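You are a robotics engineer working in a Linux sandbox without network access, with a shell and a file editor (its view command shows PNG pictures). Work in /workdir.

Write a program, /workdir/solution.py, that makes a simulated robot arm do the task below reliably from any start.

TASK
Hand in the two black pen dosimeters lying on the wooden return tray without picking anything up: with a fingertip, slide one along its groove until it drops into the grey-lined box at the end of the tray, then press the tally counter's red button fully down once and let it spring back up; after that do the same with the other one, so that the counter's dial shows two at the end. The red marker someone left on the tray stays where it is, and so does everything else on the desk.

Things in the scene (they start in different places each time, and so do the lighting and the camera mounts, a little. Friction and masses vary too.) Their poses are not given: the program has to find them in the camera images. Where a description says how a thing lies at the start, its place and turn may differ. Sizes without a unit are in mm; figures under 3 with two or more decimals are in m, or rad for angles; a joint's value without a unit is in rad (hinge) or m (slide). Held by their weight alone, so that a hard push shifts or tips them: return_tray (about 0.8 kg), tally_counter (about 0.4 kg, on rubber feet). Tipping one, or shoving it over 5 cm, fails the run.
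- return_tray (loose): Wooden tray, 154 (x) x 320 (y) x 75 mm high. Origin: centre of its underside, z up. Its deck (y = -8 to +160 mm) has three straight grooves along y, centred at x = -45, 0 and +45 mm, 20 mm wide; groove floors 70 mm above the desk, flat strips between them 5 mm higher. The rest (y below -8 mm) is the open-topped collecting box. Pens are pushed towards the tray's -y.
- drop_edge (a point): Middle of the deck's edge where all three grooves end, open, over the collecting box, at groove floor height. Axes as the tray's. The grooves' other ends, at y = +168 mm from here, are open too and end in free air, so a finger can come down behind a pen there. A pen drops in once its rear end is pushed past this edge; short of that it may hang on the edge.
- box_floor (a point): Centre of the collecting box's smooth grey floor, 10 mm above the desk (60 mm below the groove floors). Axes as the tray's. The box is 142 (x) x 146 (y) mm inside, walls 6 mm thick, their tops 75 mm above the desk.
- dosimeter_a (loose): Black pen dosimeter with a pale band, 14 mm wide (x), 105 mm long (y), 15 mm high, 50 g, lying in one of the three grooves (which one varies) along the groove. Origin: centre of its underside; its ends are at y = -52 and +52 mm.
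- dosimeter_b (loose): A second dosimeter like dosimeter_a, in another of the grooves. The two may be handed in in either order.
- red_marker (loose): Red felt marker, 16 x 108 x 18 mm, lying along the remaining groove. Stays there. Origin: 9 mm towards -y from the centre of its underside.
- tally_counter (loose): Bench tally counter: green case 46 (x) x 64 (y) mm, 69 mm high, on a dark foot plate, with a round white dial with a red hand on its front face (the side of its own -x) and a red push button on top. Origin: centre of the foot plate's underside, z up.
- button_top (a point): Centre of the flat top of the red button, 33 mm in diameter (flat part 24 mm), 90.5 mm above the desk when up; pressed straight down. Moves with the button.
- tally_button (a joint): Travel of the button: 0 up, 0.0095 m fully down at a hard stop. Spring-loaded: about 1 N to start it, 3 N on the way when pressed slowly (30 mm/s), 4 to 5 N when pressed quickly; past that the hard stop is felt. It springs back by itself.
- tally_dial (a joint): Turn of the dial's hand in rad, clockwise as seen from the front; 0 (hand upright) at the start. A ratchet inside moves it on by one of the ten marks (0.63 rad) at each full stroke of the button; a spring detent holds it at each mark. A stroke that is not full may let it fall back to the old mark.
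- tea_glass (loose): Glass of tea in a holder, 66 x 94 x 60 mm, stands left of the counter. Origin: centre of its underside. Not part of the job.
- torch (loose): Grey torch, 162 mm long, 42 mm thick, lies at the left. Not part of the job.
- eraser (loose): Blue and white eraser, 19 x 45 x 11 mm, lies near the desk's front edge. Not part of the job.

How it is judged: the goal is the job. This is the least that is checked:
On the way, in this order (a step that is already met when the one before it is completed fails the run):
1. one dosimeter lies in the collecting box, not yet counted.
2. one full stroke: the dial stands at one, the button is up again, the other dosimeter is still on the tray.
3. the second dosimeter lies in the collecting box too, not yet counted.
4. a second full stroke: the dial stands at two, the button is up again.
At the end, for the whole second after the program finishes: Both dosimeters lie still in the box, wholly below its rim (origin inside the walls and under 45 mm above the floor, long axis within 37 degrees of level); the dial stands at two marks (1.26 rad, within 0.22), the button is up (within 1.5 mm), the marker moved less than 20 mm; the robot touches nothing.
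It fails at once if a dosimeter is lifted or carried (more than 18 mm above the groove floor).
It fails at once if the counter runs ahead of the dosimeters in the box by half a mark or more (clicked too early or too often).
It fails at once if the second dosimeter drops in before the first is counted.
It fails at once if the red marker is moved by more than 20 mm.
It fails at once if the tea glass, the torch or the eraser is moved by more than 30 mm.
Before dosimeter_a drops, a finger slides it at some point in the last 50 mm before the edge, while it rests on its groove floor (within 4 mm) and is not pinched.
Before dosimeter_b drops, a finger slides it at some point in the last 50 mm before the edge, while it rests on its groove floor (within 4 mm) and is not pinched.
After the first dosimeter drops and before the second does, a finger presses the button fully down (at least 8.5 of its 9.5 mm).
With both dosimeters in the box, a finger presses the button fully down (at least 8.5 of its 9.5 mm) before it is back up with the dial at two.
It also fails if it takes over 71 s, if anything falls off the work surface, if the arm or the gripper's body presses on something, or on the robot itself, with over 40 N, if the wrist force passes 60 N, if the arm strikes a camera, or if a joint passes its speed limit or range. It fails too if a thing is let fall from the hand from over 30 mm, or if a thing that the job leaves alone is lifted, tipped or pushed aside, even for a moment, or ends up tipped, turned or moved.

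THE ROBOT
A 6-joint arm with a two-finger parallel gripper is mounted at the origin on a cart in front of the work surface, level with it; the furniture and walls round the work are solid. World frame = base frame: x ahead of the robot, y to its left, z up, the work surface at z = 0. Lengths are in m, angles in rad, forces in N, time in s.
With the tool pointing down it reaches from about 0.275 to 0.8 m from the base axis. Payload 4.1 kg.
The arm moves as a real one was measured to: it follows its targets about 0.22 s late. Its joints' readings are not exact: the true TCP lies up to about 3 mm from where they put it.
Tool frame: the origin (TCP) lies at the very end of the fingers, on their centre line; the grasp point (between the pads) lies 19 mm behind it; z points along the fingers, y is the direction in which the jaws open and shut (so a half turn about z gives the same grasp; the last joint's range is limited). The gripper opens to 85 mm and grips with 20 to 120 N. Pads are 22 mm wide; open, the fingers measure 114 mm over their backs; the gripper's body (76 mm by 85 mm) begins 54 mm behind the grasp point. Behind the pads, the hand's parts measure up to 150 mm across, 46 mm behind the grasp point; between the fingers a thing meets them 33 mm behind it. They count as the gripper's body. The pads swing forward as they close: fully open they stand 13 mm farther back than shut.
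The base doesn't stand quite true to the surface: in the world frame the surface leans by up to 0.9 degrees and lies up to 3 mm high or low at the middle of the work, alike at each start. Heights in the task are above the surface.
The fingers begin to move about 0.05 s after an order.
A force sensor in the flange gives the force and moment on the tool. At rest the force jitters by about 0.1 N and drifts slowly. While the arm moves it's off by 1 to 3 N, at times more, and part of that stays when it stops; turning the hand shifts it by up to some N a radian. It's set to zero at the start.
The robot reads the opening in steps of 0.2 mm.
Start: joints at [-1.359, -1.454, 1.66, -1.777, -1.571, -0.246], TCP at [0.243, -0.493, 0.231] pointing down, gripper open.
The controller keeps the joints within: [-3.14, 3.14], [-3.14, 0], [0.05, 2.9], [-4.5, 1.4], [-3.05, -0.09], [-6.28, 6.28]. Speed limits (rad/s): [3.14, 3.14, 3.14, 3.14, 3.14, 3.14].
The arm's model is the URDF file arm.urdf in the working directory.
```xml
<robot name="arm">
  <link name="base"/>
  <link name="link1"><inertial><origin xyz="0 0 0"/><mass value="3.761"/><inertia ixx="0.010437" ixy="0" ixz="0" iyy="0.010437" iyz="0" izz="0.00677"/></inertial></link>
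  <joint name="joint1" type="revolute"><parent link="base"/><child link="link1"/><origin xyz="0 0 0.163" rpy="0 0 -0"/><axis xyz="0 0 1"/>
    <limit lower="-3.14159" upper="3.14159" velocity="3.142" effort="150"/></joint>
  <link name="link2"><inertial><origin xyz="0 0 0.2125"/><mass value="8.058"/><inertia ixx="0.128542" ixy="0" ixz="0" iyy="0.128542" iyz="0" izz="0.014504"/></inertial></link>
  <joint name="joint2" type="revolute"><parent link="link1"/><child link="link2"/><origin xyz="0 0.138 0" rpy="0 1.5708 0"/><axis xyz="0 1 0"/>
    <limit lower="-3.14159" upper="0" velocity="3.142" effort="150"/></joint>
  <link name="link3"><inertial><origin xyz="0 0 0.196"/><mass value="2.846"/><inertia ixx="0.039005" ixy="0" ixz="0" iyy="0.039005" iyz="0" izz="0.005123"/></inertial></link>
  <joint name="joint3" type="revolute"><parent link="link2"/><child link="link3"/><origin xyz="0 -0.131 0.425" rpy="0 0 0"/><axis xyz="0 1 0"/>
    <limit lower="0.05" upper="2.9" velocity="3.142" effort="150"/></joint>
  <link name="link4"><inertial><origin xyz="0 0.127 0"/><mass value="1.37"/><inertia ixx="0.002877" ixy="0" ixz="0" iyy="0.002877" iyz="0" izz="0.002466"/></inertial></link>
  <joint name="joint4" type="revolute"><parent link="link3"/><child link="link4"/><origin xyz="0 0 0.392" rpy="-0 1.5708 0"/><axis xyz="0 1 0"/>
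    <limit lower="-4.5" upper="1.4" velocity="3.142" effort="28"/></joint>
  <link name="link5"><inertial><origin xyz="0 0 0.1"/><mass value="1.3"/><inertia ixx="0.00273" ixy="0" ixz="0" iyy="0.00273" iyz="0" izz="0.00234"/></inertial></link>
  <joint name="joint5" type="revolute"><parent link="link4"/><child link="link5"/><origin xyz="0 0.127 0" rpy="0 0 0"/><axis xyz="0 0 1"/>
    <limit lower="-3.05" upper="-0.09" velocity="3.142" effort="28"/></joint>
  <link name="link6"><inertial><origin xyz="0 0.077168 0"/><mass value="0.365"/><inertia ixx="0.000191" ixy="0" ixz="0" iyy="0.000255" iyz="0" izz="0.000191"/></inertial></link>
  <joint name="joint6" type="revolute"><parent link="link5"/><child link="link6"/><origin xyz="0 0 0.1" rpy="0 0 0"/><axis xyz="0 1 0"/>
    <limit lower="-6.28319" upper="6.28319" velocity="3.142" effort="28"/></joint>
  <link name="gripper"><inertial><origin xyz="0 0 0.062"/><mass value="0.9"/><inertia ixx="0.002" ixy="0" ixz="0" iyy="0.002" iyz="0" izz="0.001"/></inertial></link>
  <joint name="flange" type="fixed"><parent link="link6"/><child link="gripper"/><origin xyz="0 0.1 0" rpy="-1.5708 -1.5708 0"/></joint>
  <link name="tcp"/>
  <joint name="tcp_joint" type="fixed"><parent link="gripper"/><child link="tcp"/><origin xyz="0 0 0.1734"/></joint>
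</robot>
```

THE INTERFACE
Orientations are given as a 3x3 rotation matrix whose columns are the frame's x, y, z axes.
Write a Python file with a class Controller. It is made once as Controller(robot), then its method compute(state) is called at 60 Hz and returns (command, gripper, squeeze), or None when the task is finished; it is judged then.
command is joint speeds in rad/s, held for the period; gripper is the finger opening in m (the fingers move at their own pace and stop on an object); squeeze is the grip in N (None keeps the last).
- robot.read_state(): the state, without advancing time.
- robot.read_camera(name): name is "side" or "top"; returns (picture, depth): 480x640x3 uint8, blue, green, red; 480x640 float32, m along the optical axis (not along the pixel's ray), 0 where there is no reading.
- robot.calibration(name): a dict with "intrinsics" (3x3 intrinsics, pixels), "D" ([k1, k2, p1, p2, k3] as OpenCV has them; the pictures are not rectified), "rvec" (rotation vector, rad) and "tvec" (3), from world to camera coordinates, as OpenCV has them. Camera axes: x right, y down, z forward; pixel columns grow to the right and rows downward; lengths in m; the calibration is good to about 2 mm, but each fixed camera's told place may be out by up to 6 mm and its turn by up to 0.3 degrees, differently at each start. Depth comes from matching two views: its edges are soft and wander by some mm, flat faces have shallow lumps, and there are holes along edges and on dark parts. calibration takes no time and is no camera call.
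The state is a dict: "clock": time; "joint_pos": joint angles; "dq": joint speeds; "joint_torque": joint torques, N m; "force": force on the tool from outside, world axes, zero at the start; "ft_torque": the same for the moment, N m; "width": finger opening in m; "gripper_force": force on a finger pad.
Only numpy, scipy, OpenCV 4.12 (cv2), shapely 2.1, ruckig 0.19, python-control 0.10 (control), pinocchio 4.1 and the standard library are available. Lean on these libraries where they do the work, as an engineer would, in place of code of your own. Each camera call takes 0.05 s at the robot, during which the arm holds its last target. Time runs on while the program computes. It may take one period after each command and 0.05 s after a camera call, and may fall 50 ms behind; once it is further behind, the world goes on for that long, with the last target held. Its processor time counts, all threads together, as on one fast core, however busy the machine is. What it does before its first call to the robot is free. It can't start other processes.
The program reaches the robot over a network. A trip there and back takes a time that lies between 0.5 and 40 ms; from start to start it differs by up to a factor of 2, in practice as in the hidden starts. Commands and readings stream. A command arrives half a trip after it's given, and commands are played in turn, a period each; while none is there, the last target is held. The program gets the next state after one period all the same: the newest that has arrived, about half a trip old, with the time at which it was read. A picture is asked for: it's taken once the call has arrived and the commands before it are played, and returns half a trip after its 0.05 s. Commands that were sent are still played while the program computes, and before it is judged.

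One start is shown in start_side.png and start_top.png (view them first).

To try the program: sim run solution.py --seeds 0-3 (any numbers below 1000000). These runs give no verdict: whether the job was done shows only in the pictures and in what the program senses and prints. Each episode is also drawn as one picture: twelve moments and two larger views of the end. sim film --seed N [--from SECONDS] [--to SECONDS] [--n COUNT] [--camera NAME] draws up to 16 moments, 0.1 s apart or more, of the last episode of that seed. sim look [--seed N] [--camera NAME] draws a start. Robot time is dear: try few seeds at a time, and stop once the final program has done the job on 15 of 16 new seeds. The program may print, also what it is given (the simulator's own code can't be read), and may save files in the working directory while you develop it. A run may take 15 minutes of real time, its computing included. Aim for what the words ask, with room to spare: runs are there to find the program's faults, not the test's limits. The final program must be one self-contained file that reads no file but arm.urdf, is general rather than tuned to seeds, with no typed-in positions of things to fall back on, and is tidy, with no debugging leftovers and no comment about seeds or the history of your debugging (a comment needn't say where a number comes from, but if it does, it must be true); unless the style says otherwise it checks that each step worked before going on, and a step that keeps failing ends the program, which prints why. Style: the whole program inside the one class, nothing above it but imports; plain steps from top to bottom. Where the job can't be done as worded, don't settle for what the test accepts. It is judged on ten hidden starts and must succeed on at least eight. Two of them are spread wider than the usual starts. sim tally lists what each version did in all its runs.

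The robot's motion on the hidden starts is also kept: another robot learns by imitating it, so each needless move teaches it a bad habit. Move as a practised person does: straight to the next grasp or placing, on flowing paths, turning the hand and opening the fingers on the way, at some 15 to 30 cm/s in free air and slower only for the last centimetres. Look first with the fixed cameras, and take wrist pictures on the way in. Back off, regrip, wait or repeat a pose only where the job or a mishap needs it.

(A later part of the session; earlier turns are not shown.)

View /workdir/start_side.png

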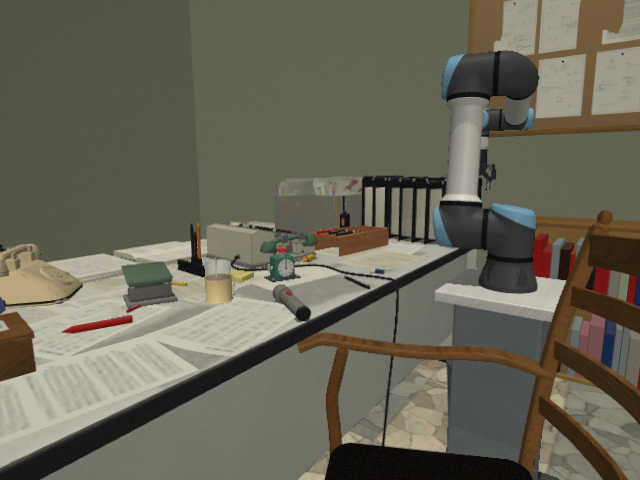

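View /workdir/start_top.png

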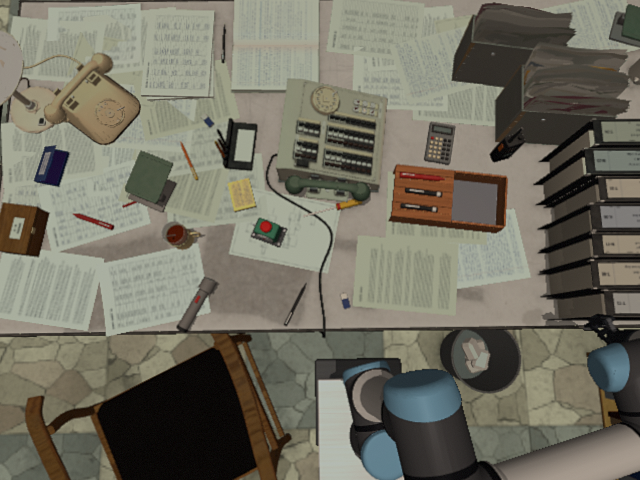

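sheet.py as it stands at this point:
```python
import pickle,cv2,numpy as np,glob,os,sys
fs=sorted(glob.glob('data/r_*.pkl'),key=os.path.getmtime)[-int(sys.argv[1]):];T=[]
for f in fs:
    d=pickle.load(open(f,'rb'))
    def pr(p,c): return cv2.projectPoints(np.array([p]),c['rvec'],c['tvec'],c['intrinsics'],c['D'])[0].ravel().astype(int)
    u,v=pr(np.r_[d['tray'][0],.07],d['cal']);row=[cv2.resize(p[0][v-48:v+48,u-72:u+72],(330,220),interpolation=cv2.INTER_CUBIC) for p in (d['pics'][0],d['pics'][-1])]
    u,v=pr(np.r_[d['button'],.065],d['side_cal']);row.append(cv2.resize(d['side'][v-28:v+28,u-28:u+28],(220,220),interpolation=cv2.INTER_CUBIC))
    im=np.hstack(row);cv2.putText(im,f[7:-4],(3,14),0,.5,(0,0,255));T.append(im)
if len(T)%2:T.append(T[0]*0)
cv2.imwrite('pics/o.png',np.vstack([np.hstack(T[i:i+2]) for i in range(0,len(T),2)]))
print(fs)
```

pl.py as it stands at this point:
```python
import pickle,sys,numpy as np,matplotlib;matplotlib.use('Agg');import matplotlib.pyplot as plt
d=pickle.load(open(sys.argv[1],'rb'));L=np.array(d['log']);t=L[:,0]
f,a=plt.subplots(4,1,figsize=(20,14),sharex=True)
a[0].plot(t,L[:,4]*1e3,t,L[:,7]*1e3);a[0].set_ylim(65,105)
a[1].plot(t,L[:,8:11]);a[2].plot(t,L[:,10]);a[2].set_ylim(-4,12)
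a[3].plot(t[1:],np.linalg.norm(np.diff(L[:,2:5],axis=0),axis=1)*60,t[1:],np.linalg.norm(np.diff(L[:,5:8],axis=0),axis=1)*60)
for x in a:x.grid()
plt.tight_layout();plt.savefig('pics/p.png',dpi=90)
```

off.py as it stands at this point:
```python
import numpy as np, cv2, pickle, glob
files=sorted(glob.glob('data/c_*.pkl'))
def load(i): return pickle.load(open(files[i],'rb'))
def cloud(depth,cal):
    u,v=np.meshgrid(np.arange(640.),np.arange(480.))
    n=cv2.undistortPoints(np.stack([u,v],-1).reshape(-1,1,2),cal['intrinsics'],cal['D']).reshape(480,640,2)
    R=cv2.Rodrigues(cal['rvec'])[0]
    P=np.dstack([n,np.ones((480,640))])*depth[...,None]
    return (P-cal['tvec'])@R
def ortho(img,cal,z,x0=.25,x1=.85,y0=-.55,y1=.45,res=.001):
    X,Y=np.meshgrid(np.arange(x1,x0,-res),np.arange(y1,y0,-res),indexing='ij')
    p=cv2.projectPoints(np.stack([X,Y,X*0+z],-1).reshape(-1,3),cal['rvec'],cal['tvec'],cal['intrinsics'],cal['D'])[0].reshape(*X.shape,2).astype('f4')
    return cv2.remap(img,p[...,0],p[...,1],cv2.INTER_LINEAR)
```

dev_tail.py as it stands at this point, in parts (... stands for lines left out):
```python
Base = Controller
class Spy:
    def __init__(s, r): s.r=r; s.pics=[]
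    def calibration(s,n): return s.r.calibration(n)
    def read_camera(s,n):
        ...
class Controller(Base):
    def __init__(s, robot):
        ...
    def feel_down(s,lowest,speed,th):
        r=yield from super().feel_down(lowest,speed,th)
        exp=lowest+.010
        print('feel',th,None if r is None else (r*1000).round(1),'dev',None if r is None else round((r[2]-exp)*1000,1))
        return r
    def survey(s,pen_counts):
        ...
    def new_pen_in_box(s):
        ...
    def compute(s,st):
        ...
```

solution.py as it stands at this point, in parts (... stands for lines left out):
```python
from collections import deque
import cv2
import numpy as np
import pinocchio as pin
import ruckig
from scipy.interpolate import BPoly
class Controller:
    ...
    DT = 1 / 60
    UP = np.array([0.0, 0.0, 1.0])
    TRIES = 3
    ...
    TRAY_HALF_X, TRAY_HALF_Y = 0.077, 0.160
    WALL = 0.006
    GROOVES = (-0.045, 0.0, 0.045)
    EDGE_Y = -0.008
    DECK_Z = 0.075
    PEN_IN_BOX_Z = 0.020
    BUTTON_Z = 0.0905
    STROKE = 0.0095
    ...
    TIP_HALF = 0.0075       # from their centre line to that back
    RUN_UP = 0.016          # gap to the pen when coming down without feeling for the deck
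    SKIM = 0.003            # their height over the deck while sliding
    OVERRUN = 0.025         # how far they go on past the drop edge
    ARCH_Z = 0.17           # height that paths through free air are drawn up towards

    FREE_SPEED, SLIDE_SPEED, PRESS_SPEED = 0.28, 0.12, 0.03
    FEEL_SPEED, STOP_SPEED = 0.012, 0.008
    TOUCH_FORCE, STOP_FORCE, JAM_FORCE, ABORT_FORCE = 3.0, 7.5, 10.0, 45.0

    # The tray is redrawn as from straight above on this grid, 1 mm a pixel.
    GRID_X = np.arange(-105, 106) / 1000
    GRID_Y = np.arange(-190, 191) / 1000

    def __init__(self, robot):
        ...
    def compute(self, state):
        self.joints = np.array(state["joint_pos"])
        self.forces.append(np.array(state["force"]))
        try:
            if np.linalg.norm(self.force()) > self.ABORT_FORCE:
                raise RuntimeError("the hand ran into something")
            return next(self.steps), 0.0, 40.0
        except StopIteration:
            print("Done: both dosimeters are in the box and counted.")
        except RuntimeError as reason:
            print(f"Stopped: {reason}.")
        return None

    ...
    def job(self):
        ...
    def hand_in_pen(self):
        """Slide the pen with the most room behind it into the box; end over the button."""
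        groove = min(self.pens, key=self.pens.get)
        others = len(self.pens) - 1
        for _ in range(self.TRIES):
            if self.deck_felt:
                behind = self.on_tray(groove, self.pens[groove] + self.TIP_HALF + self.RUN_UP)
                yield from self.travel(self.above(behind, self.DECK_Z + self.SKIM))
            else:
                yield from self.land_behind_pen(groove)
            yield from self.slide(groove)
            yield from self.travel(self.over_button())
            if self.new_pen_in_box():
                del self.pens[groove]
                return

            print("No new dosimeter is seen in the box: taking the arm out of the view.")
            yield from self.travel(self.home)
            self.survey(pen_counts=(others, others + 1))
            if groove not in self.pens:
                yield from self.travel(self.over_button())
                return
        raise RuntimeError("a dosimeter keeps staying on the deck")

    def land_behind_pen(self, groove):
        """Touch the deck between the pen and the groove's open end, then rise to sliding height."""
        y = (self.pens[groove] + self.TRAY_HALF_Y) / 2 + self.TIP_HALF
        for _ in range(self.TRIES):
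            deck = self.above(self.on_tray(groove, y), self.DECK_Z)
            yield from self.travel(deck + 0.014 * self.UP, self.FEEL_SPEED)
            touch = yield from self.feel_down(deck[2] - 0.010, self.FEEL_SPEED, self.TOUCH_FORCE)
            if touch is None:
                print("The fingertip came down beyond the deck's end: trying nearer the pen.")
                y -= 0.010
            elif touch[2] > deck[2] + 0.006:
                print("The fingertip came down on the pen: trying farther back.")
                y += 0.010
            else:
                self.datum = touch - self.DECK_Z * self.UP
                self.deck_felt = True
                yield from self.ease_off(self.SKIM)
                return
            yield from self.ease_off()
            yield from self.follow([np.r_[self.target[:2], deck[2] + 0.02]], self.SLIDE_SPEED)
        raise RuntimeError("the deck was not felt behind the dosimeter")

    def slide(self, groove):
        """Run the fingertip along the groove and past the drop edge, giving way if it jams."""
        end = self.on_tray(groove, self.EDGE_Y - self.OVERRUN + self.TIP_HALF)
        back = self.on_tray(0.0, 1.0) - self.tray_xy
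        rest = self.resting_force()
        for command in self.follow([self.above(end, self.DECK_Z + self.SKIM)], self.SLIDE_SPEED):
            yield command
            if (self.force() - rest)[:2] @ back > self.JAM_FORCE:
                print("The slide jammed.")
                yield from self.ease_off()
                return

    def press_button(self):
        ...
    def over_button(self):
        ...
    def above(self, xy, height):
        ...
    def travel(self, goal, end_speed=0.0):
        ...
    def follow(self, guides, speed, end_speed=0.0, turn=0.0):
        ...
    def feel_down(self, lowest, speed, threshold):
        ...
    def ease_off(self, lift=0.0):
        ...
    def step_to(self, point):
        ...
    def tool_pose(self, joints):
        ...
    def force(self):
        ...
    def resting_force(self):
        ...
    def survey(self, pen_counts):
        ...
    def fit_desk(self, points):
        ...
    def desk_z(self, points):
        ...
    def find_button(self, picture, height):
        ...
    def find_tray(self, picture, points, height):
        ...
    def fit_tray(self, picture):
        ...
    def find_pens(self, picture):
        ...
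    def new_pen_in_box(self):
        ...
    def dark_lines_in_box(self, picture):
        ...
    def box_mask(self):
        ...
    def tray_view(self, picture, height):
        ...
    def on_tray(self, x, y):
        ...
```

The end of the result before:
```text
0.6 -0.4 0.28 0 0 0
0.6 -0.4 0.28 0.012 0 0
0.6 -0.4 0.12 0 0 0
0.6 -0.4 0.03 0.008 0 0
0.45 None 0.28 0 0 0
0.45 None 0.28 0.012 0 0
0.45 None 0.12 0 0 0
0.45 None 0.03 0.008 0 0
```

```bash
cd /workdir; python3 - <<'E'
import cv2,numpy as np,pinocchio,ruckig
def ok(L,v,ve,amax,amin):
    r=ruckig.InputParameter(1);r.current_position=[0.];r.target_position=[L];r.target_velocity=[ve];r.max_velocity=[v];r.max_acceleration=[amax];r.max_jerk=[3.]
    if amin:r.min_acceleration=[amin]
    try: ruckig.Ruckig(1).calculate(r,ruckig.Trajectory(1));return True
    except Exception: return False
for amax,amin in((.6,-.4),(.45,None)):
  print(ok(0.04999999999999999,.28,0,amax,amin))
  for v,ve in((.28,0),(.28,.012),(.12,0),(.03,.008)):
    bad=[L for L0 in np.arange(3,700)/1000 for L in L0+np.arange(-20,21)*np.spacing(L0) if not ok(L,v,ve,amax,amin)]
    print(amax,v,ve,len(bad),sorted(set(np.round(bad,4).tolist())))
E
```

```text
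False
0.6 0.28 0 14 [0.05]
0.6 0.28 0.012 0 []
0.6 0.12 0 8 [0.05]
0.6 0.03 0.008 0 []
True
0.45 0.28 0 0 []
0.45 0.28 0.012 0 []
0.45 0.12 0 0 []
0.45 0.03 0.008 0 []
```

```bash
cd /workdir; sim run dev.py --seeds 5-9 && python3 sheet.py 5; python3 pl.py $(ls -t data/r_* | head -1)
```

View /workdir/pics/o.png

View /workdir/pics/p.png

```text
seed 5: ran (20.96 s)
  peaks (forces smoothed over 0.04 s; joint_speed as a share of its limit): {'wrist_N': 18.3, 'joint_speed': 0.22}
  printed:
    [ 0.496 -0.097] -6.3 [0.568 0.266] {-0.045: 0.13, 0.0: 0.144} [ 9.9  2.  -5. ]
    feel 3.0 [468.1  59.4  75. ] dev 0.7
    box 926
    feel 7.5 [567.9 266.   83.3] dev 0.9
    box 882
    feel 7.5 [567.9 265.9  83.3] dev 0.9
    Done: both dosimeters are in the box and counted.
seed 6: ran (23.85 s, 0.07 s of it while the program computed)
  peaks (forces smoothed over 0.04 s; joint_speed as a share of its limit): {'wrist_N': 18.76, 'joint_speed': 0.2}
  printed:
    [ 0.529 -0.257] -3.4 [0.37  0.436] {0.0: 0.126, 0.045: 0.145} [10.2 -1.1 -1.1]
    feel 3.0 [ 538.2 -106.9   74.4] dev -1.8
    box 842
    feel 7.5 [370.6 435.8  81.7] dev 3.7
    box 827
    feel 7.5 [370.6 435.8  81.7] dev 3.7
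    Done: both dosimeters are in the box and counted.
seed 7: ran (23.27 s, 0.05 s of it while the program computed)
  peaks (forces smoothed over 0.04 s; joint_speed as a share of its limit): {'wrist_N': 13.9, 'joint_speed': 0.19}
  printed:
    [ 0.487 -0.186] -7.6 [0.51  0.449] {0.0: 0.131, 0.045: 0.132} [14.   2.6  0.7]
    feel 3.0 [507.1 -34.3  74.3] dev -0.4
    box 814
    feel 7.5 [509.9 449.1  83.4] dev 1.7
    box 799
    feel 7.5 [509.9 449.1  83.4] dev 1.8
    Done: both dosimeters are in the box and counted.
seed 8: ran (21.49 s, 0.05 s of it while the program computed)
  peaks (forces smoothed over 0.04 s; joint_speed as a share of its limit): {'wrist_N': 16.74, 'joint_speed': 0.23}
  printed:
    [ 0.437 -0.014] 8.1 [0.507 0.379] {0.0: 0.133, 0.045: 0.127} [ 7.8  2.  -8.2]
    feel 3.0 [459.9 141.4  74.4] dev -0.4
    box 994
    feel 7.5 [506.8 379.   83. ] dev 1.8
    box 910
    feel 7.5 [506.7 379.   83. ] dev 1.8
    Done: both dosimeters are in the box and counted.
seed 9: ran (22.07 s, 0.06 s of it while the program computed)
  peaks (forces smoothed over 0.04 s; joint_speed as a share of its limit): {'wrist_N': 17.2, 'joint_speed': 0.2}
  printed:
    [ 0.528 -0.246] 7.9 [0.584 0.245] {-0.045: 0.143, 0.0: 0.132} [10.8  1.3 -6.7]
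    feel 3.0 [507.4 -94.3  75.4] dev 1.1
    box 995
    feel 7.5 [584.5 244.5  83.3] dev 0.6
    box 1070
    feel 7.5 [584.4 244.5  83.3] dev 0.6
    Done: both dosimeters are in the box and counted.
seed 5 drawn, picture: /workdir/pics/film_21_5.png
seed 6 drawn, picture: /workdir/pics/film_21_6.png
seed 7 drawn, picture: /workdir/pics/film_21_7.png
seed 8 drawn, picture: /workdir/pics/film_21_8.png
seed 9 drawn, picture: /workdir/pics/film_21_9.png
5 run
['data/r_0.496_0.266.pkl', 'data/r_0.529_0.436.pkl', 'data/r_0.487_0.449.pkl', 'data/r_0.437_0.379.pkl', 'data/r_0.528_0.245.pkl']
```

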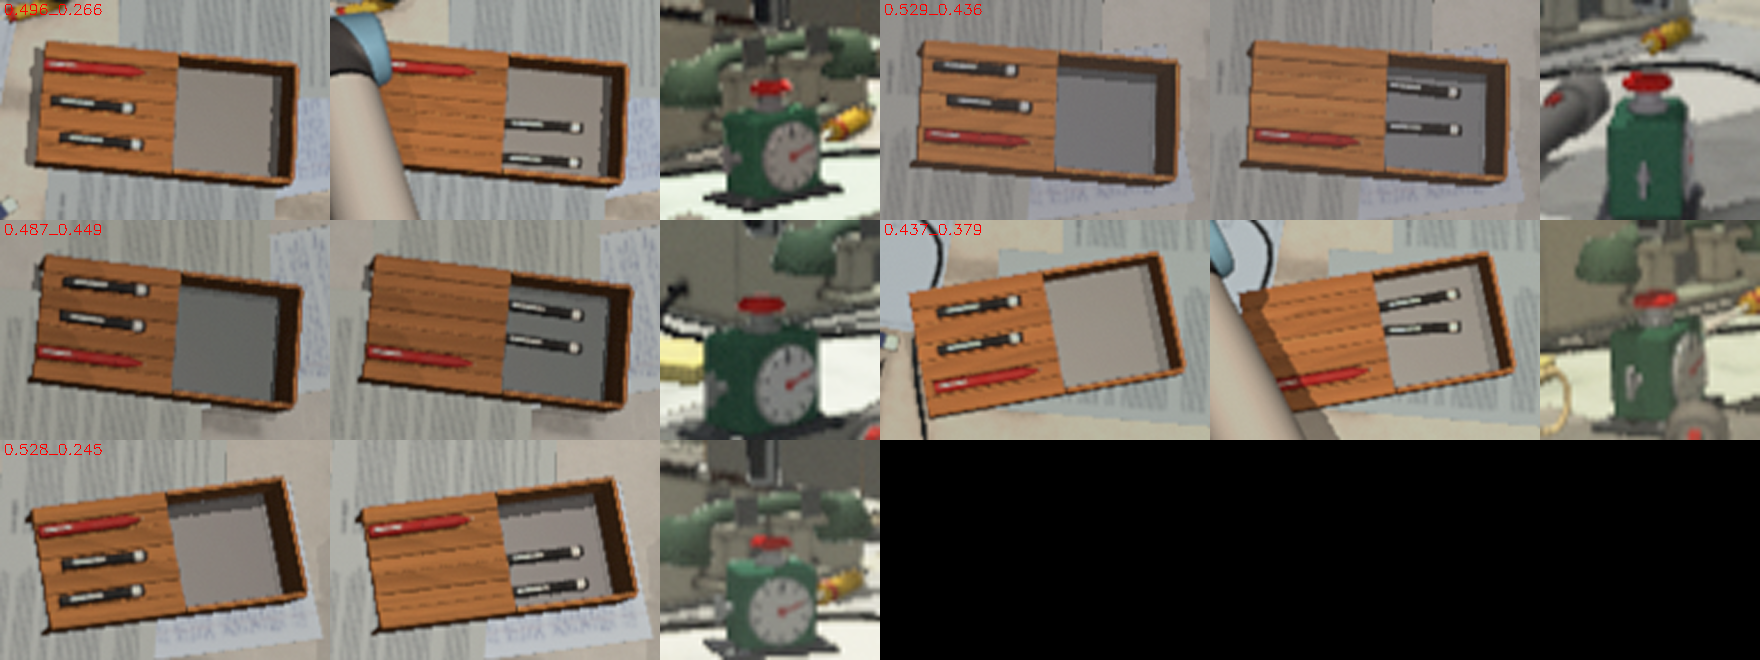

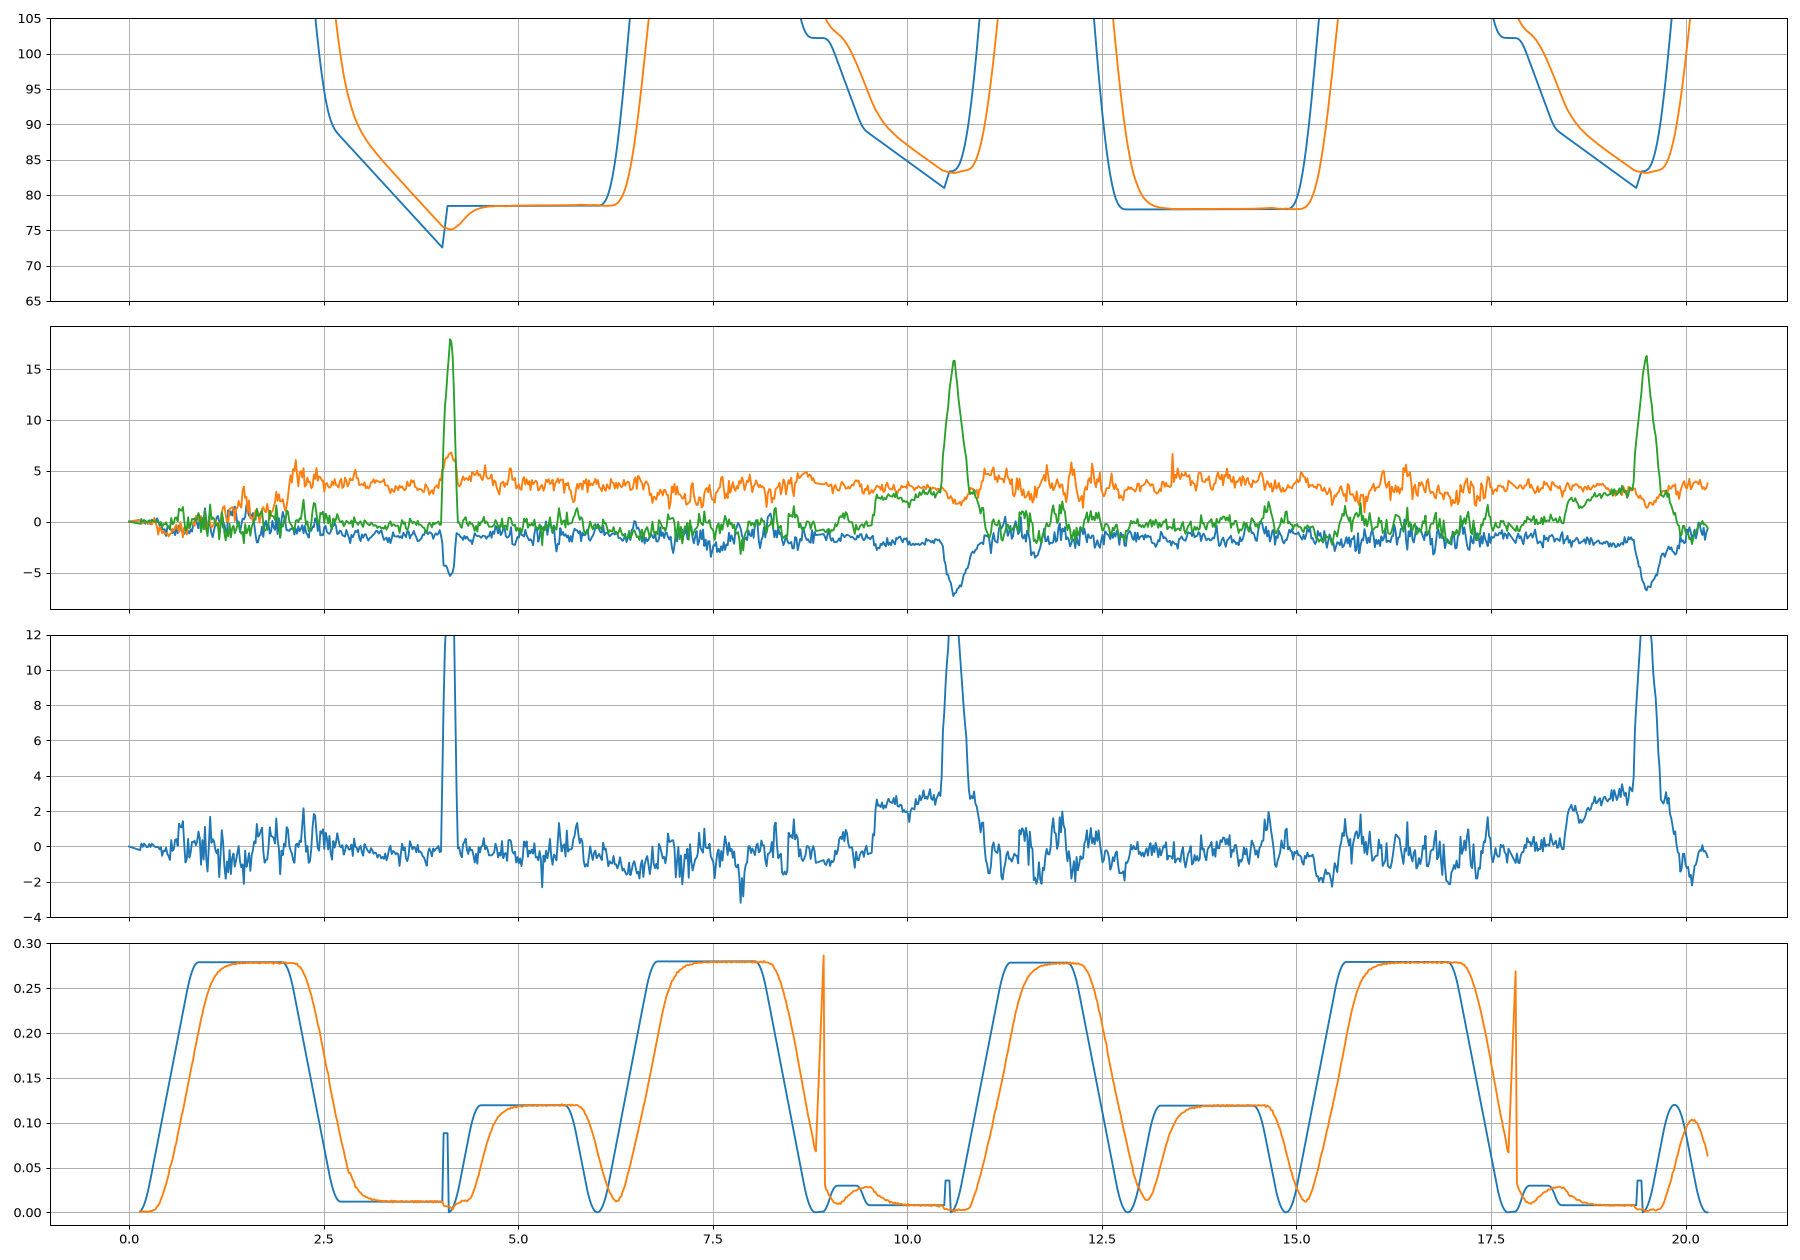

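```bash
cd /workdir; sed -i 's/= 3.0, 7.5, 10.0, 45.0/= 4.0, 7.5, 10.0, 45.0/; s/return next(self.steps), 0.0, 40.0/return next(self.steps), 0.0, 25.0/' solution.py
python3 - <<'E'
from off import *
for f in sorted(glob.glob('data/r_*')):
    d=pickle.load(open(f,'rb'));L=np.array(d['log']);c=L[:,2:5];a=L[:,5:8];F=L[:,10]
    pk=[i for i in range(20,len(F)-5) if F[i]>9 and F[i]==F[i-20:i+20].max()]
    i=pk[1];j=i+np.argmax(a[i:,2]>a[i,2]+.010);lat=np.linalg.norm(a[j,:2]-a[i,:2])
    k=i+60+np.argmax(c[i+60:,2]<c[i+60:pk[2]-200,2].min()+.0012)+8
    xy,yaw=d['tray'];al=np.array([-np.sin(yaw),np.cos(yaw)]);y=(a[:,:2]-c[k,:2])@al
    m=k+np.argmax(y[k:]<-.004)
    P=cloud(d['pics'][-1][1],d['cal']);P0=cloud(d['pics'][0][1],d['cal']);q=(P0[...,:2]-xy);ty=q@al;tx=q@[al[1],-al[0]]
    b=(abs(tx)<.055)&(ty<-.04)&(ty>-.12)&(d['pics'][-1][1]>0)&(d['pics'][0][1]>0)
    print(f,'drift on release %.1f'%(lat*1e3),'excess height 4mm into slide %.1f'%((a[m,2]-c[m,2])*1e3),'box rise p99 %.1f'%(np.percentile((P-P0)[b][:,2],99)*1e3))
E
cat > fault_tail.py <<'E'
Dev=Controller
class Controller(Dev):
    n=0
    def on_tray(s,x,y):
        import sys
        if sys._getframe(1).f_code.co_name=='land_behind_pen' and s.n==0: y=y+OFF
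        return super().on_tray(x,y)
    def slide(s,g):
        s.n+=1
        if s.n==1 and MISS:
            s.datum=s.datum+s.UP*.015
            yield from s.follow([s.target+s.UP*.015],.1)
        yield from super().slide(g)
E
(cat solution.py dev_tail.py; echo "OFF=0.02;MISS=True"; cat fault_tail.py) > f1.py
(cat solution.py dev_tail.py; echo "OFF=-0.02;MISS=False"; cat fault_tail.py) > f2.py
sim run f1.py --seeds 10; sim run f2.py --seeds 11; python3 sheet.py 2
```

View /workdir/pics/o.png

```text
data/r_0.437_0.379.pkl drift on release 0.9 excess height 4mm into slide 0.3 box rise p99 16.9
seed 10: ran (43.49 s, 0.05 s of it while the program computed)
  peaks (forces smoothed over 0.04 s; joint_speed as a share of its limit): {'wrist_N': 16.02, 'joint_speed': 0.24}
  printed:
    [ 0.511 -0.239] -10.3 [0.489 0.33 ] {0.0: 0.146, 0.045: 0.141} [ 10.1   5.4 -13.7]
    feel 4.0 None dev None
    The fingertip came down beyond the deck's end: trying nearer the pen.
    feel 4.0 None dev None
    The fingertip came down beyond the deck's end: trying nearer the pen.
    feel 4.0 [584.1 -92.   74.1] dev -1.0
    box 2
    No new dosimeter is seen in the box: taking the arm out of the view.
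    [ 0.511 -0.239] -10.3 [0.489 0.33 ] {0.0: 0.146, 0.045: 0.141} [ 12.6   5.6 -15. ]
    feel 4.0 [584.1 -92.1  74. ] dev -1.3
    box 902
    feel 7.5 [489.  330.3  82.6] dev 1.4
    box 879
    feel 7.5 [489.  330.3  82.6] dev 1.5
    Done: both dosimeters are in the box and counted.
seed 10 drawn, picture: /workdir/pics/film_22_10.png
1 run
seed 11: ran (25.65 s, 0.06 s of it while the program computed)
  peaks (forces smoothed over 0.04 s; joint_speed as a share of its limit): {'wrist_N': 20.6, 'joint_speed': 0.22}
  printed:
    [ 0.41  -0.261] -13.6 [0.509 0.412] {-0.045: 0.143, 0.045: 0.128} [ 4.   1.  -5.8]
    feel 4.0 [ 484.3 -144.1   83.7] dev 8.8
    The fingertip came down on the pen: trying farther back.
    feel 4.0 [ 486.7 -134.4   77.1] dev 2.2
    box 1234
    feel 7.5 [508.8 411.9  83.2] dev -0.5
    box 774
    feel 7.5 [508.8 411.9  83.2] dev -0.5
    Done: both dosimeters are in the box and counted.
seed 11 drawn, picture: /workdir/pics/film_23_11.png
1 run
['data/r_0.511_0.330.pkl', 'data/r_0.410_0.412.pkl']
Traceback (most recent call last):
  File "<stdin>", line 6, in <module>
IndexError: list index out of range
```

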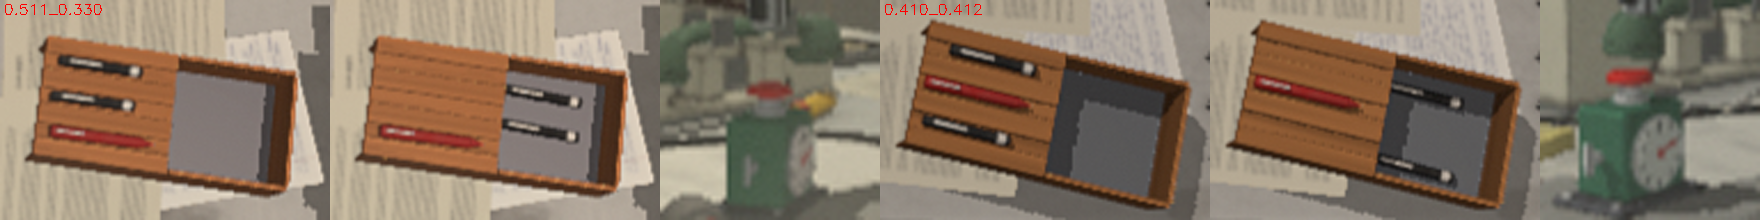

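```bash
cd /workdir; python3 - <<'E'
from off import *
import matplotlib;matplotlib.use('Agg');import matplotlib.pyplot as plt
fs=['data/r_0.511_0.330.pkl','data/r_0.410_0.412.pkl','data/r_0.529_0.436.pkl']
f,A=plt.subplots(6,1,figsize=(18,14))
for k,n in enumerate(fs):
    d=pickle.load(open(n,'rb'));L=np.array(d['log']);L=L[(L[:,0]>2.5)&(L[:,0]<12)];yaw=d['tray'][1];al=np.array([-np.sin(yaw),np.cos(yaw)])
    A[2*k].plot(L[:,0],L[:,[4,7]]*1e3);A[2*k].set_ylim(62,98);A[2*k+1].plot(L[:,0],L[:,10],L[:,0],L[:,8:10]@al)
for a in A:a.grid()
plt.tight_layout();plt.savefig('pics/p.png',dpi=90)
E
sim film --seed 11 --from 3.3 --to 6.3 --n 4 --camera side
```

View /workdir/pics/p.png

```text
picture: /workdir/pics/part_2_11.png
```

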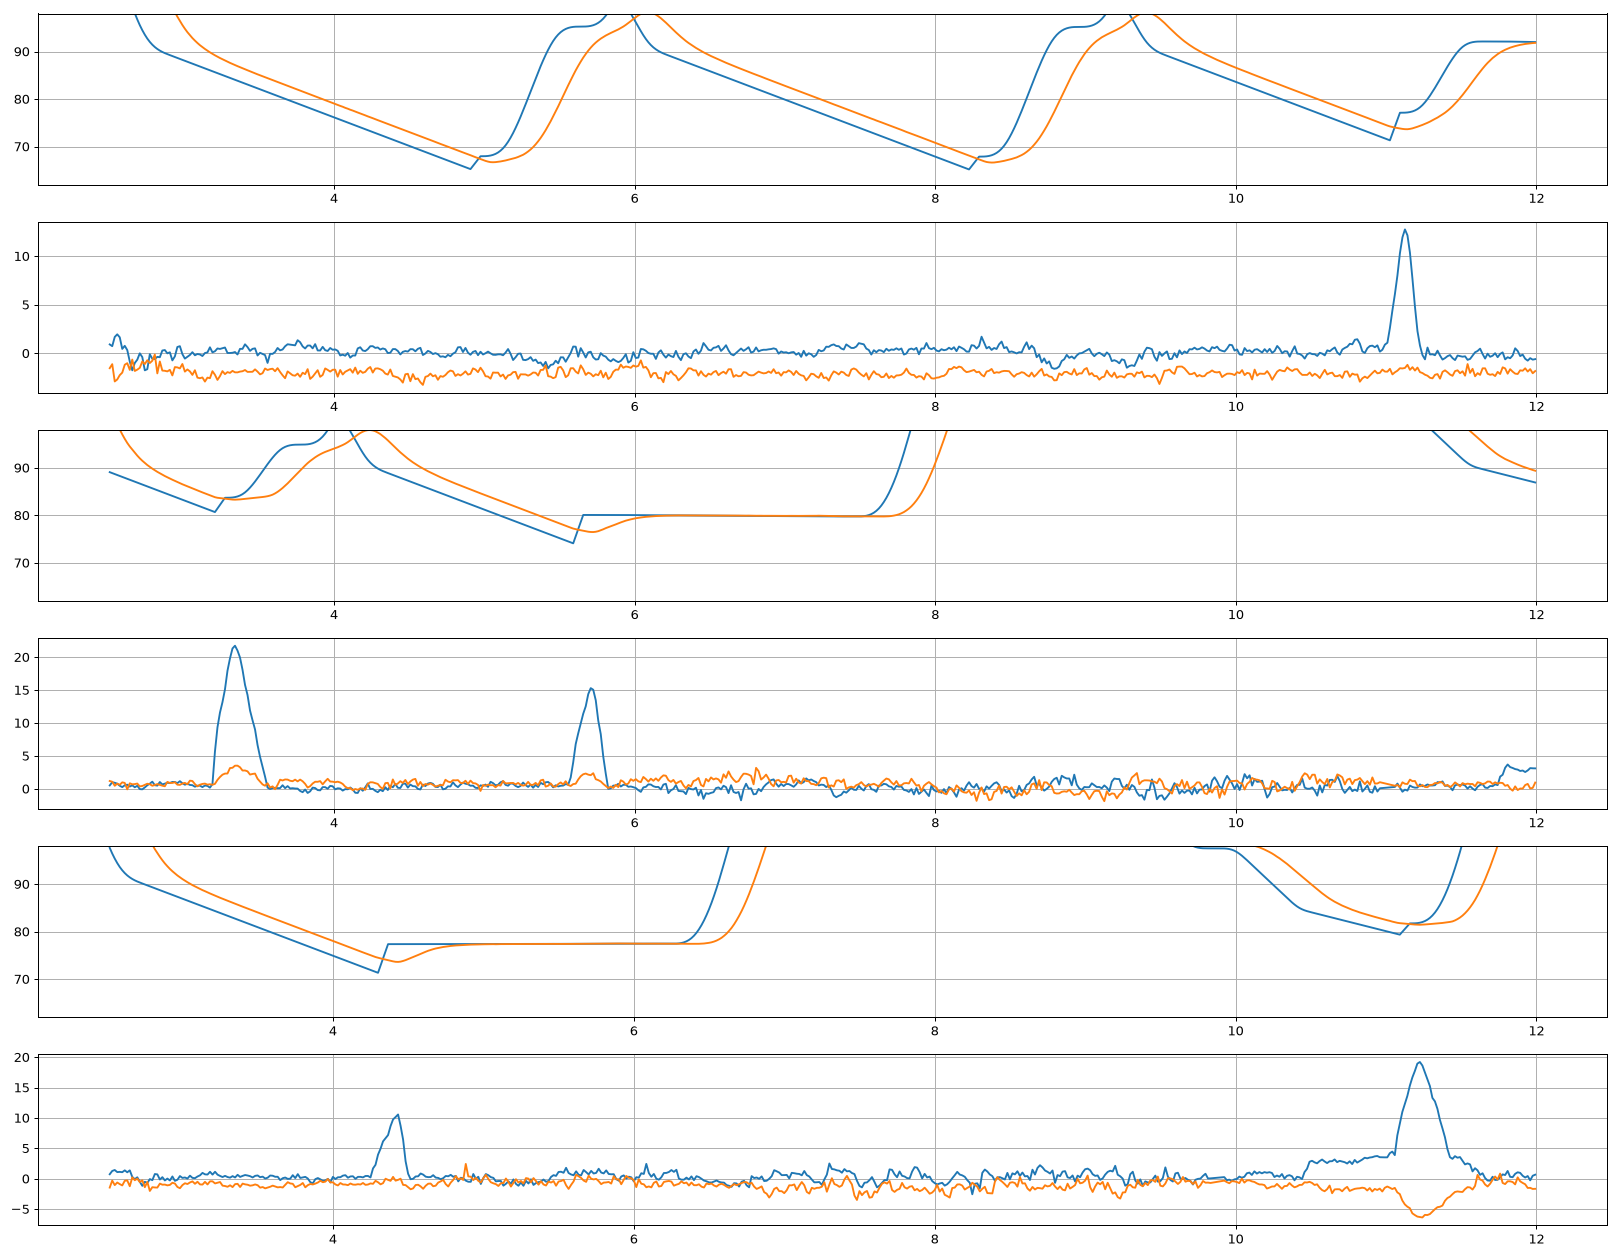

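```bash
cd /workdir; python3 - <<'E'
s=open('solution.py').read()
a=s.index("    def land_behind_pen");b=s.index("    def slide(")
s=s[:a]+'''    def land_behind_pen(self, groove):
        """Touch the deck between the pen and the groove's open end, then rise to sliding height.

        A touch well off the expected height may be on the pen, or the finger's back on the deck's
        end, so it is believed only if the touch before it, a little way along, was as high.
        """
        y = (self.pens[groove] + self.TRAY_HALF_Y) / 2 + self.TIP_HALF
        last_excess = np.nan
        for _ in range(self.TRIES):
            deck = self.above(self.on_tray(groove, y), self.DECK_Z)
            yield from self.travel(deck + 0.014 * self.UP, self.FEEL_SPEED)
            touch = yield from self.feel_down(deck[2] - 0.009, self.FEEL_SPEED, self.TOUCH_FORCE)
            excess = np.nan if touch is None else touch[2] - deck[2]
            if abs(excess) < 0.0035 or abs(excess - last_excess) < 0.0015:
                self.datum = touch - self.DECK_Z * self.UP
                self.deck_felt = True
                yield from self.ease_off(self.SKIM)
                return
            if excess > 0:
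                print("The fingertip came down on the pen: trying farther back.")
                y += 0.009
            else:
                print("The fingertip came down beyond the deck's end: trying nearer the pen.")
                y -= 0.009
            last_excess = excess
            yield from self.ease_off()
            yield from self.follow([np.r_[self.target[:2], deck[2] + 0.016]], self.SLIDE_SPEED)
        raise RuntimeError("the deck was not felt behind the dosimeter")

'''+s[b:]
open('solution.py','w').write(s)
E
sed -i 's/exp=lowest+.010/exp=lowest+(.009 if th<5 else .010)/' dev_tail.py; cat solution.py dev_tail.py > dev.py; sim run dev.py --seeds 100-107 | grep -v 'drawn\|printed'; python3 sheet.py 8
```

View /workdir/pics/o.png

```text
seed 100: ran (22.98 s, 0.05 s of it while the program computed)
  peaks (forces smoothed over 0.04 s; joint_speed as a share of its limit): {'wrist_N': 16.33, 'joint_speed': 0.18}
    [ 0.556 -0.281] -13.0 [0.518 0.353] {-0.045: 0.137, 0.0: 0.128} [ 8.3 -1.2 -7.1]
    feel 4.0 [ 590.  -133.8   75.3] dev -0.3
    box 802
    feel 7.5 [517.9 352.9  83. ] dev 2.9
    box 887
    feel 7.5 [517.9 352.9  82.9] dev 2.8
    Done: both dosimeters are in the box and counted.
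seed 101: ran (21.77 s, 0.05 s of it while the program computed)
  peaks (forces smoothed over 0.04 s; joint_speed as a share of its limit): {'wrist_N': 19.7, 'joint_speed': 0.18}
    [ 0.571 -0.219] 2.7 [0.486 0.263] {0.0: 0.128, 0.045: 0.124} [ 11.   -0.6 -10. ]
    feel 4.0 [608.9 -67.3  74.5] dev -1.5
    box 871
    feel 7.5 [486.4 262.8  82.3] dev 3.3
    box 769
    feel 7.5 [486.4 262.8  82.3] dev 3.3
    Done: both dosimeters are in the box and counted.
seed 102: ran (23.2 s, 0.05 s of it while the program computed)
  peaks (forces smoothed over 0.04 s; joint_speed as a share of its limit): {'wrist_N': 20.99, 'joint_speed': 0.2}
    [ 0.433 -0.256] -5.8 [0.48  0.356] {0.0: 0.129, 0.045: 0.136} [  9.6   3.7 -11.7]
    feel 4.0 [ 448.6 -104.6   74.8] dev 0.4
    box 835
    feel 7.5 [479.8 356.1  82.5] dev -0.2
    box 754
    feel 7.5 [479.8 356.1  82.5] dev -0.2
    Done: both dosimeters are in the box and counted.
seed 103: ran (23.27 s, 0.05 s of it while the program computed)
  peaks (forces smoothed over 0.04 s; joint_speed as a share of its limit): {'wrist_N': 14.9, 'joint_speed': 0.21}
    [ 0.548 -0.102] 10.4 [0.525 0.456] {-0.045: 0.125, 0.0: 0.133} [  9.1   6.7 -13.4]
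    feel 4.0 [476.5  37.8  74.7] dev 1.2
    box 905
    feel 7.5 [525.6 455.7  83.5] dev -0.5
    box 783
    feel 7.5 [525.6 455.7  83.5] dev -0.5
    Done: both dosimeters are in the box and counted.
seed 104: ran (22.01 s, 0.06 s of it while the program computed)
  peaks (forces smoothed over 0.04 s; joint_speed as a share of its limit): {'wrist_N': 20.09, 'joint_speed': 0.21}
    [ 0.52  -0.155] 14.1 [0.505 0.353] {-0.045: 0.131, 0.045: 0.143} [ 7.   1.6 -1.1]
    feel 4.0 [438.7 -17.8  74.6] dev 0.3
    box 941
    feel 7.5 [505.5 352.9  82.9] dev 1.2
    box 774
    feel 7.5 [505.5 352.9  82.9] dev 1.2
    Done: both dosimeters are in the box and counted.
seed 105: ran (22.61 s)
  peaks (forces smoothed over 0.04 s; joint_speed as a share of its limit): {'wrist_N': 17.26, 'joint_speed': 0.2}
    [ 0.574 -0.112] -0.0 [0.424 0.353] {-0.045: 0.127, 0.045: 0.128} [ 13.1   6.1 -10.5]
    feel 4.0 [528.7  39.1  75.7] dev 0.8
    box 945
    feel 7.5 [424.4 353.   81.9] dev -0.4
    box 902
    feel 7.5 [424.4 353.   81.9] dev -0.4
    Done: both dosimeters are in the box and counted.
seed 106: ran (23.29 s, 0.07 s of it while the program computed)
  peaks (forces smoothed over 0.04 s; joint_speed as a share of its limit): {'wrist_N': 18.49, 'joint_speed': 0.18}
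    [ 0.587 -0.219] -1.1 [0.465 0.347] {0.0: 0.123, 0.045: 0.125} [ 8.7  3.2 -8. ]
    feel 4.0 [589.7 -69.6  76.3] dev 1.2
    box 1047
    feel 7.5 [465.4 347.4  82.4] dev -0.1
    box 1008
    feel 7.5 [465.4 347.5  82.4] dev -0.2
    Done: both dosimeters are in the box and counted.
seed 107: ran (21.57 s, 0.06 s of it while the program computed)
  peaks (forces smoothed over 0.04 s; joint_speed as a share of its limit): {'wrist_N': 16.23, 'joint_speed': 0.26}
    [ 0.495 -0.285] 6.7 [0.525 0.257] {-0.045: 0.125, 0.0: 0.141} [ 11.1  -1.9 -10.7]
    feel 4.0 [ 432.6 -140.8   73. ] dev -1.4
    box 1154
    feel 7.5 [525.6 256.8  82.7] dev 3.4
    box 986
    feel 7.5 [525.6 256.8  82.7] dev 3.4
    Done: both dosimeters are in the box and counted.
8 run
['data/r_0.571_0.263.pkl', 'data/r_0.433_0.356.pkl', 'data/r_0.548_0.456.pkl', 'data/r_0.556_0.353.pkl', 'data/r_0.520_0.353.pkl', 'data/r_0.587_0.347.pkl', 'data/r_0.574_0.353.pkl', 'data/r_0.495_0.257.pkl']
```

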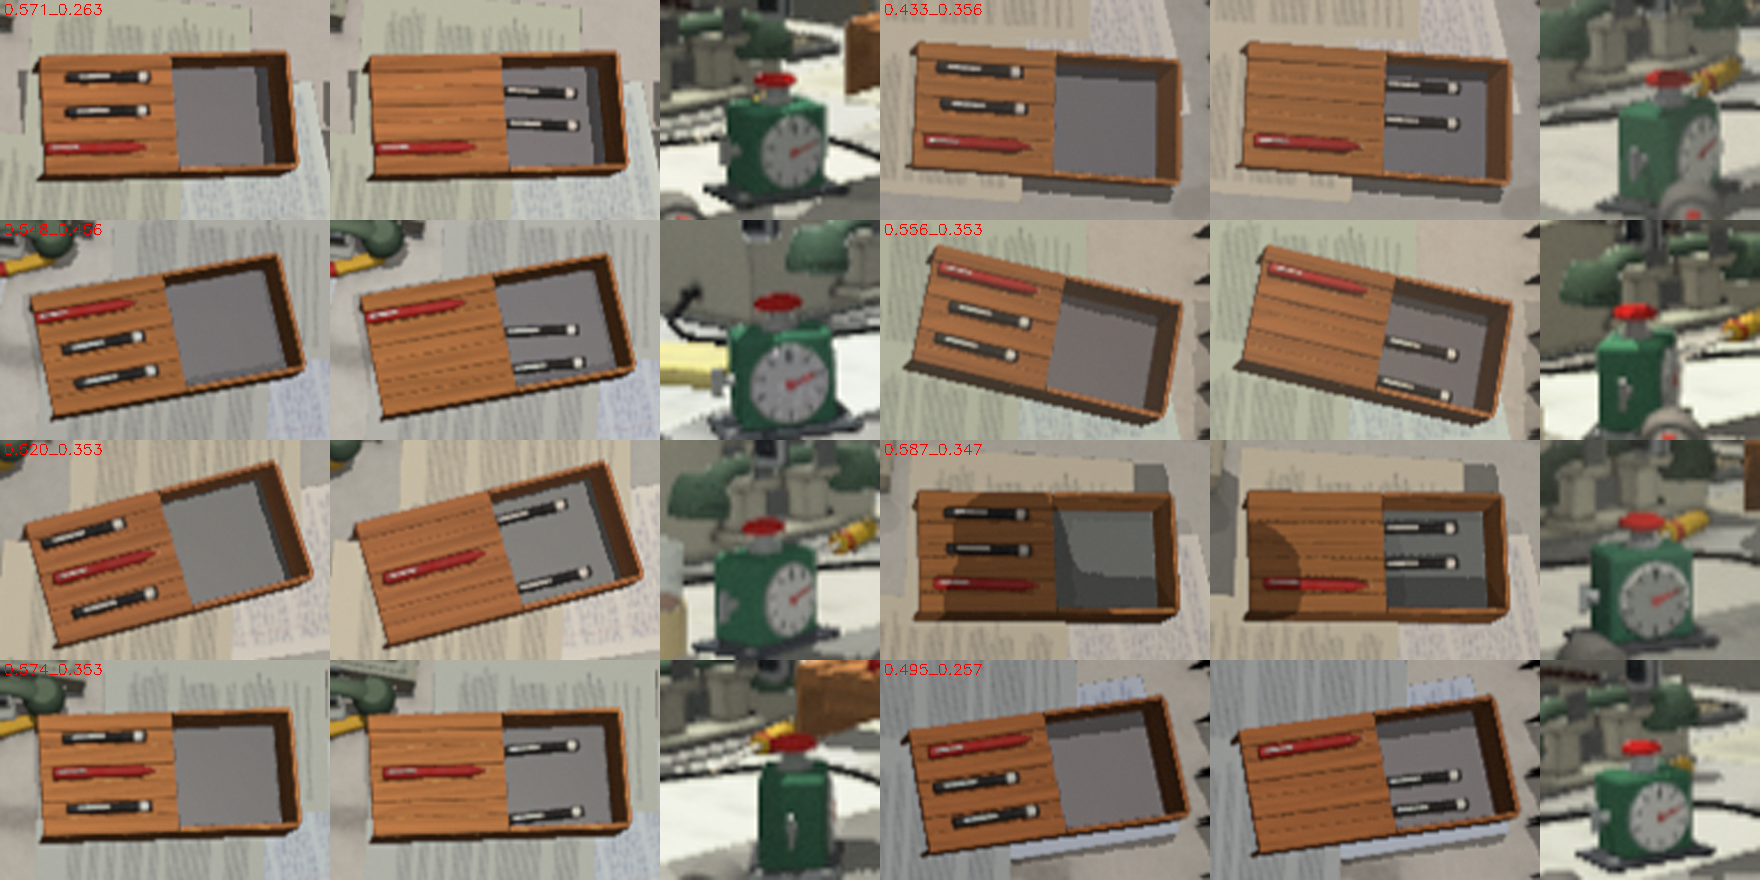

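```bash
cd /workdir; cat > an.py <<'E'
from off import *
import os,sys
from solution import Controller
from scipy.spatial import cKDTree
from scipy.ndimage import uniform_filter1d,median_filter
class R:
    def __init__(s,d): s.d=d
    def calibration(s,n): return s.d['cal']
    def read_camera(s,n): return s.d['pics'][0]
ecc=cv2.findTransformECC;M=[]
def spy(*a):
    r=ecc(*a);M.append(r[0]);return r
cv2.findTransformECC=spy
ims=[]
for f in sorted(glob.glob('data/r_*'),key=os.path.getmtime)[-int(sys.argv[1]):]:
    d=pickle.load(open(f,'rb'));c=Controller(R(d));c.survey((2,));L=np.array(d['log']);a=L[:,5:8];F=L[:,8:11]
    G=uniform_filter1d(F,2,axis=0)-median_filter(F,(91,1));fast=np.r_[0,np.linalg.norm(np.diff(a,axis=0),axis=1)*60]>.05;fast&=np.r_[0,np.diff(L[:,0])]<.03
    P=cloud(d['pics'][0][1],d['cal'])[d['pics'][0][1]>0];P[:,2]-=c.desk_z(P)
    xy,yaw=d['tray'];al=np.array([-np.sin(yaw),np.cos(yaw)]);q=P[:,:2]-xy
    k=(P[:,2]>.04)&(P[:,2]<.3)&(P[:,0]>.34)&~((abs(q@al)<.175)&(abs(q@[al[1],-al[0]])<.092))&(np.linalg.norm(P[:,:2]-d['button'],axis=1)>.055)
    dist=cKDTree(P[k]).query(a)[0]
    P1=cloud(d['pics'][-1][1],d['cal']);q=P1[...,:2]-xy;b=(abs(q@[al[1],-al[0]])<.055)&(q@al<-.028)&(q@al>-.12)&(d['pics'][-1][1]>0)
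    old=(c.tray_xy.copy(),c.tray_yaw);m=M[-1];c.fit_tray(d['pics'][-1][0]);mv=np.linalg.norm(c.tray_xy-old[0]);c.tray_xy,c.tray_yaw=old
    print(f[7:-4],'match %.2f'%m,'force dev moving %.1f'%np.linalg.norm(G[fast],axis=1).max(),'tip clearance %.0f'%(dist.min()*1e3),'box top %.0f'%(np.percentile((P1[...,2]-c.desk_z(P1))[b],99.5)*1e3),'tray shift %.1f'%(mv*1e3))
    v=c.tray_view(d['pics'][0][0],.075).astype('u1');cv2.rectangle(v,(28,30),(182,350),(0,255,0));cv2.line(v,(28,182),(182,182),(0,255,0));ims.append(v)
cv2.imwrite('pics/o.png',np.hstack(ims[-8:]))
E
python3 an.py 15
```

View /workdir/pics/o.png

```text
0.496_0.266 match 0.97 force dev moving 3.1 tip clearance 97 box top 26 tray shift 0.5
0.529_0.436 match 0.98 force dev moving 3.2 tip clearance 93 box top 28 tray shift 0.1
0.487_0.449 match 0.97 force dev moving 3.4 tip clearance 91 box top 24 tray shift 0.1
0.437_0.379 match 0.97 force dev moving 3.1 tip clearance 103 box top 23 tray shift 0.5
0.528_0.245 match 0.97 force dev moving 2.7 tip clearance 93 box top 34 tray shift 0.2
0.511_0.330 match 0.95 force dev moving 3.2 tip clearance 91 box top 26 tray shift 0.1
0.410_0.412 match 0.94 force dev moving 2.8 tip clearance 94 box top 26 tray shift 0.1
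0.571_0.263 match 0.97 force dev moving 3.4 tip clearance 57 box top 28 tray shift 0.1
0.433_0.356 match 0.95 force dev moving 3.0 tip clearance 98 box top 29 tray shift 0.2
0.548_0.456 match 0.98 force dev moving 6.4 tip clearance 89 box top 26 tray shift 0.1
0.556_0.353 match 0.96 force dev moving 3.2 tip clearance 90 box top 33 tray shift 0.0
0.520_0.353 match 0.96 force dev moving 2.9 tip clearance 95 box top 27 tray shift 0.3
0.587_0.347 match 0.84 force dev moving 2.9 tip clearance 62 box top 29 tray shift 0.9
0.574_0.353 match 0.97 force dev moving 4.1 tip clearance 48 box top 25 tray shift 0.1
0.495_0.257 match 0.98 force dev moving 3.6 tip clearance 100 box top 27 tray shift 0.1
```

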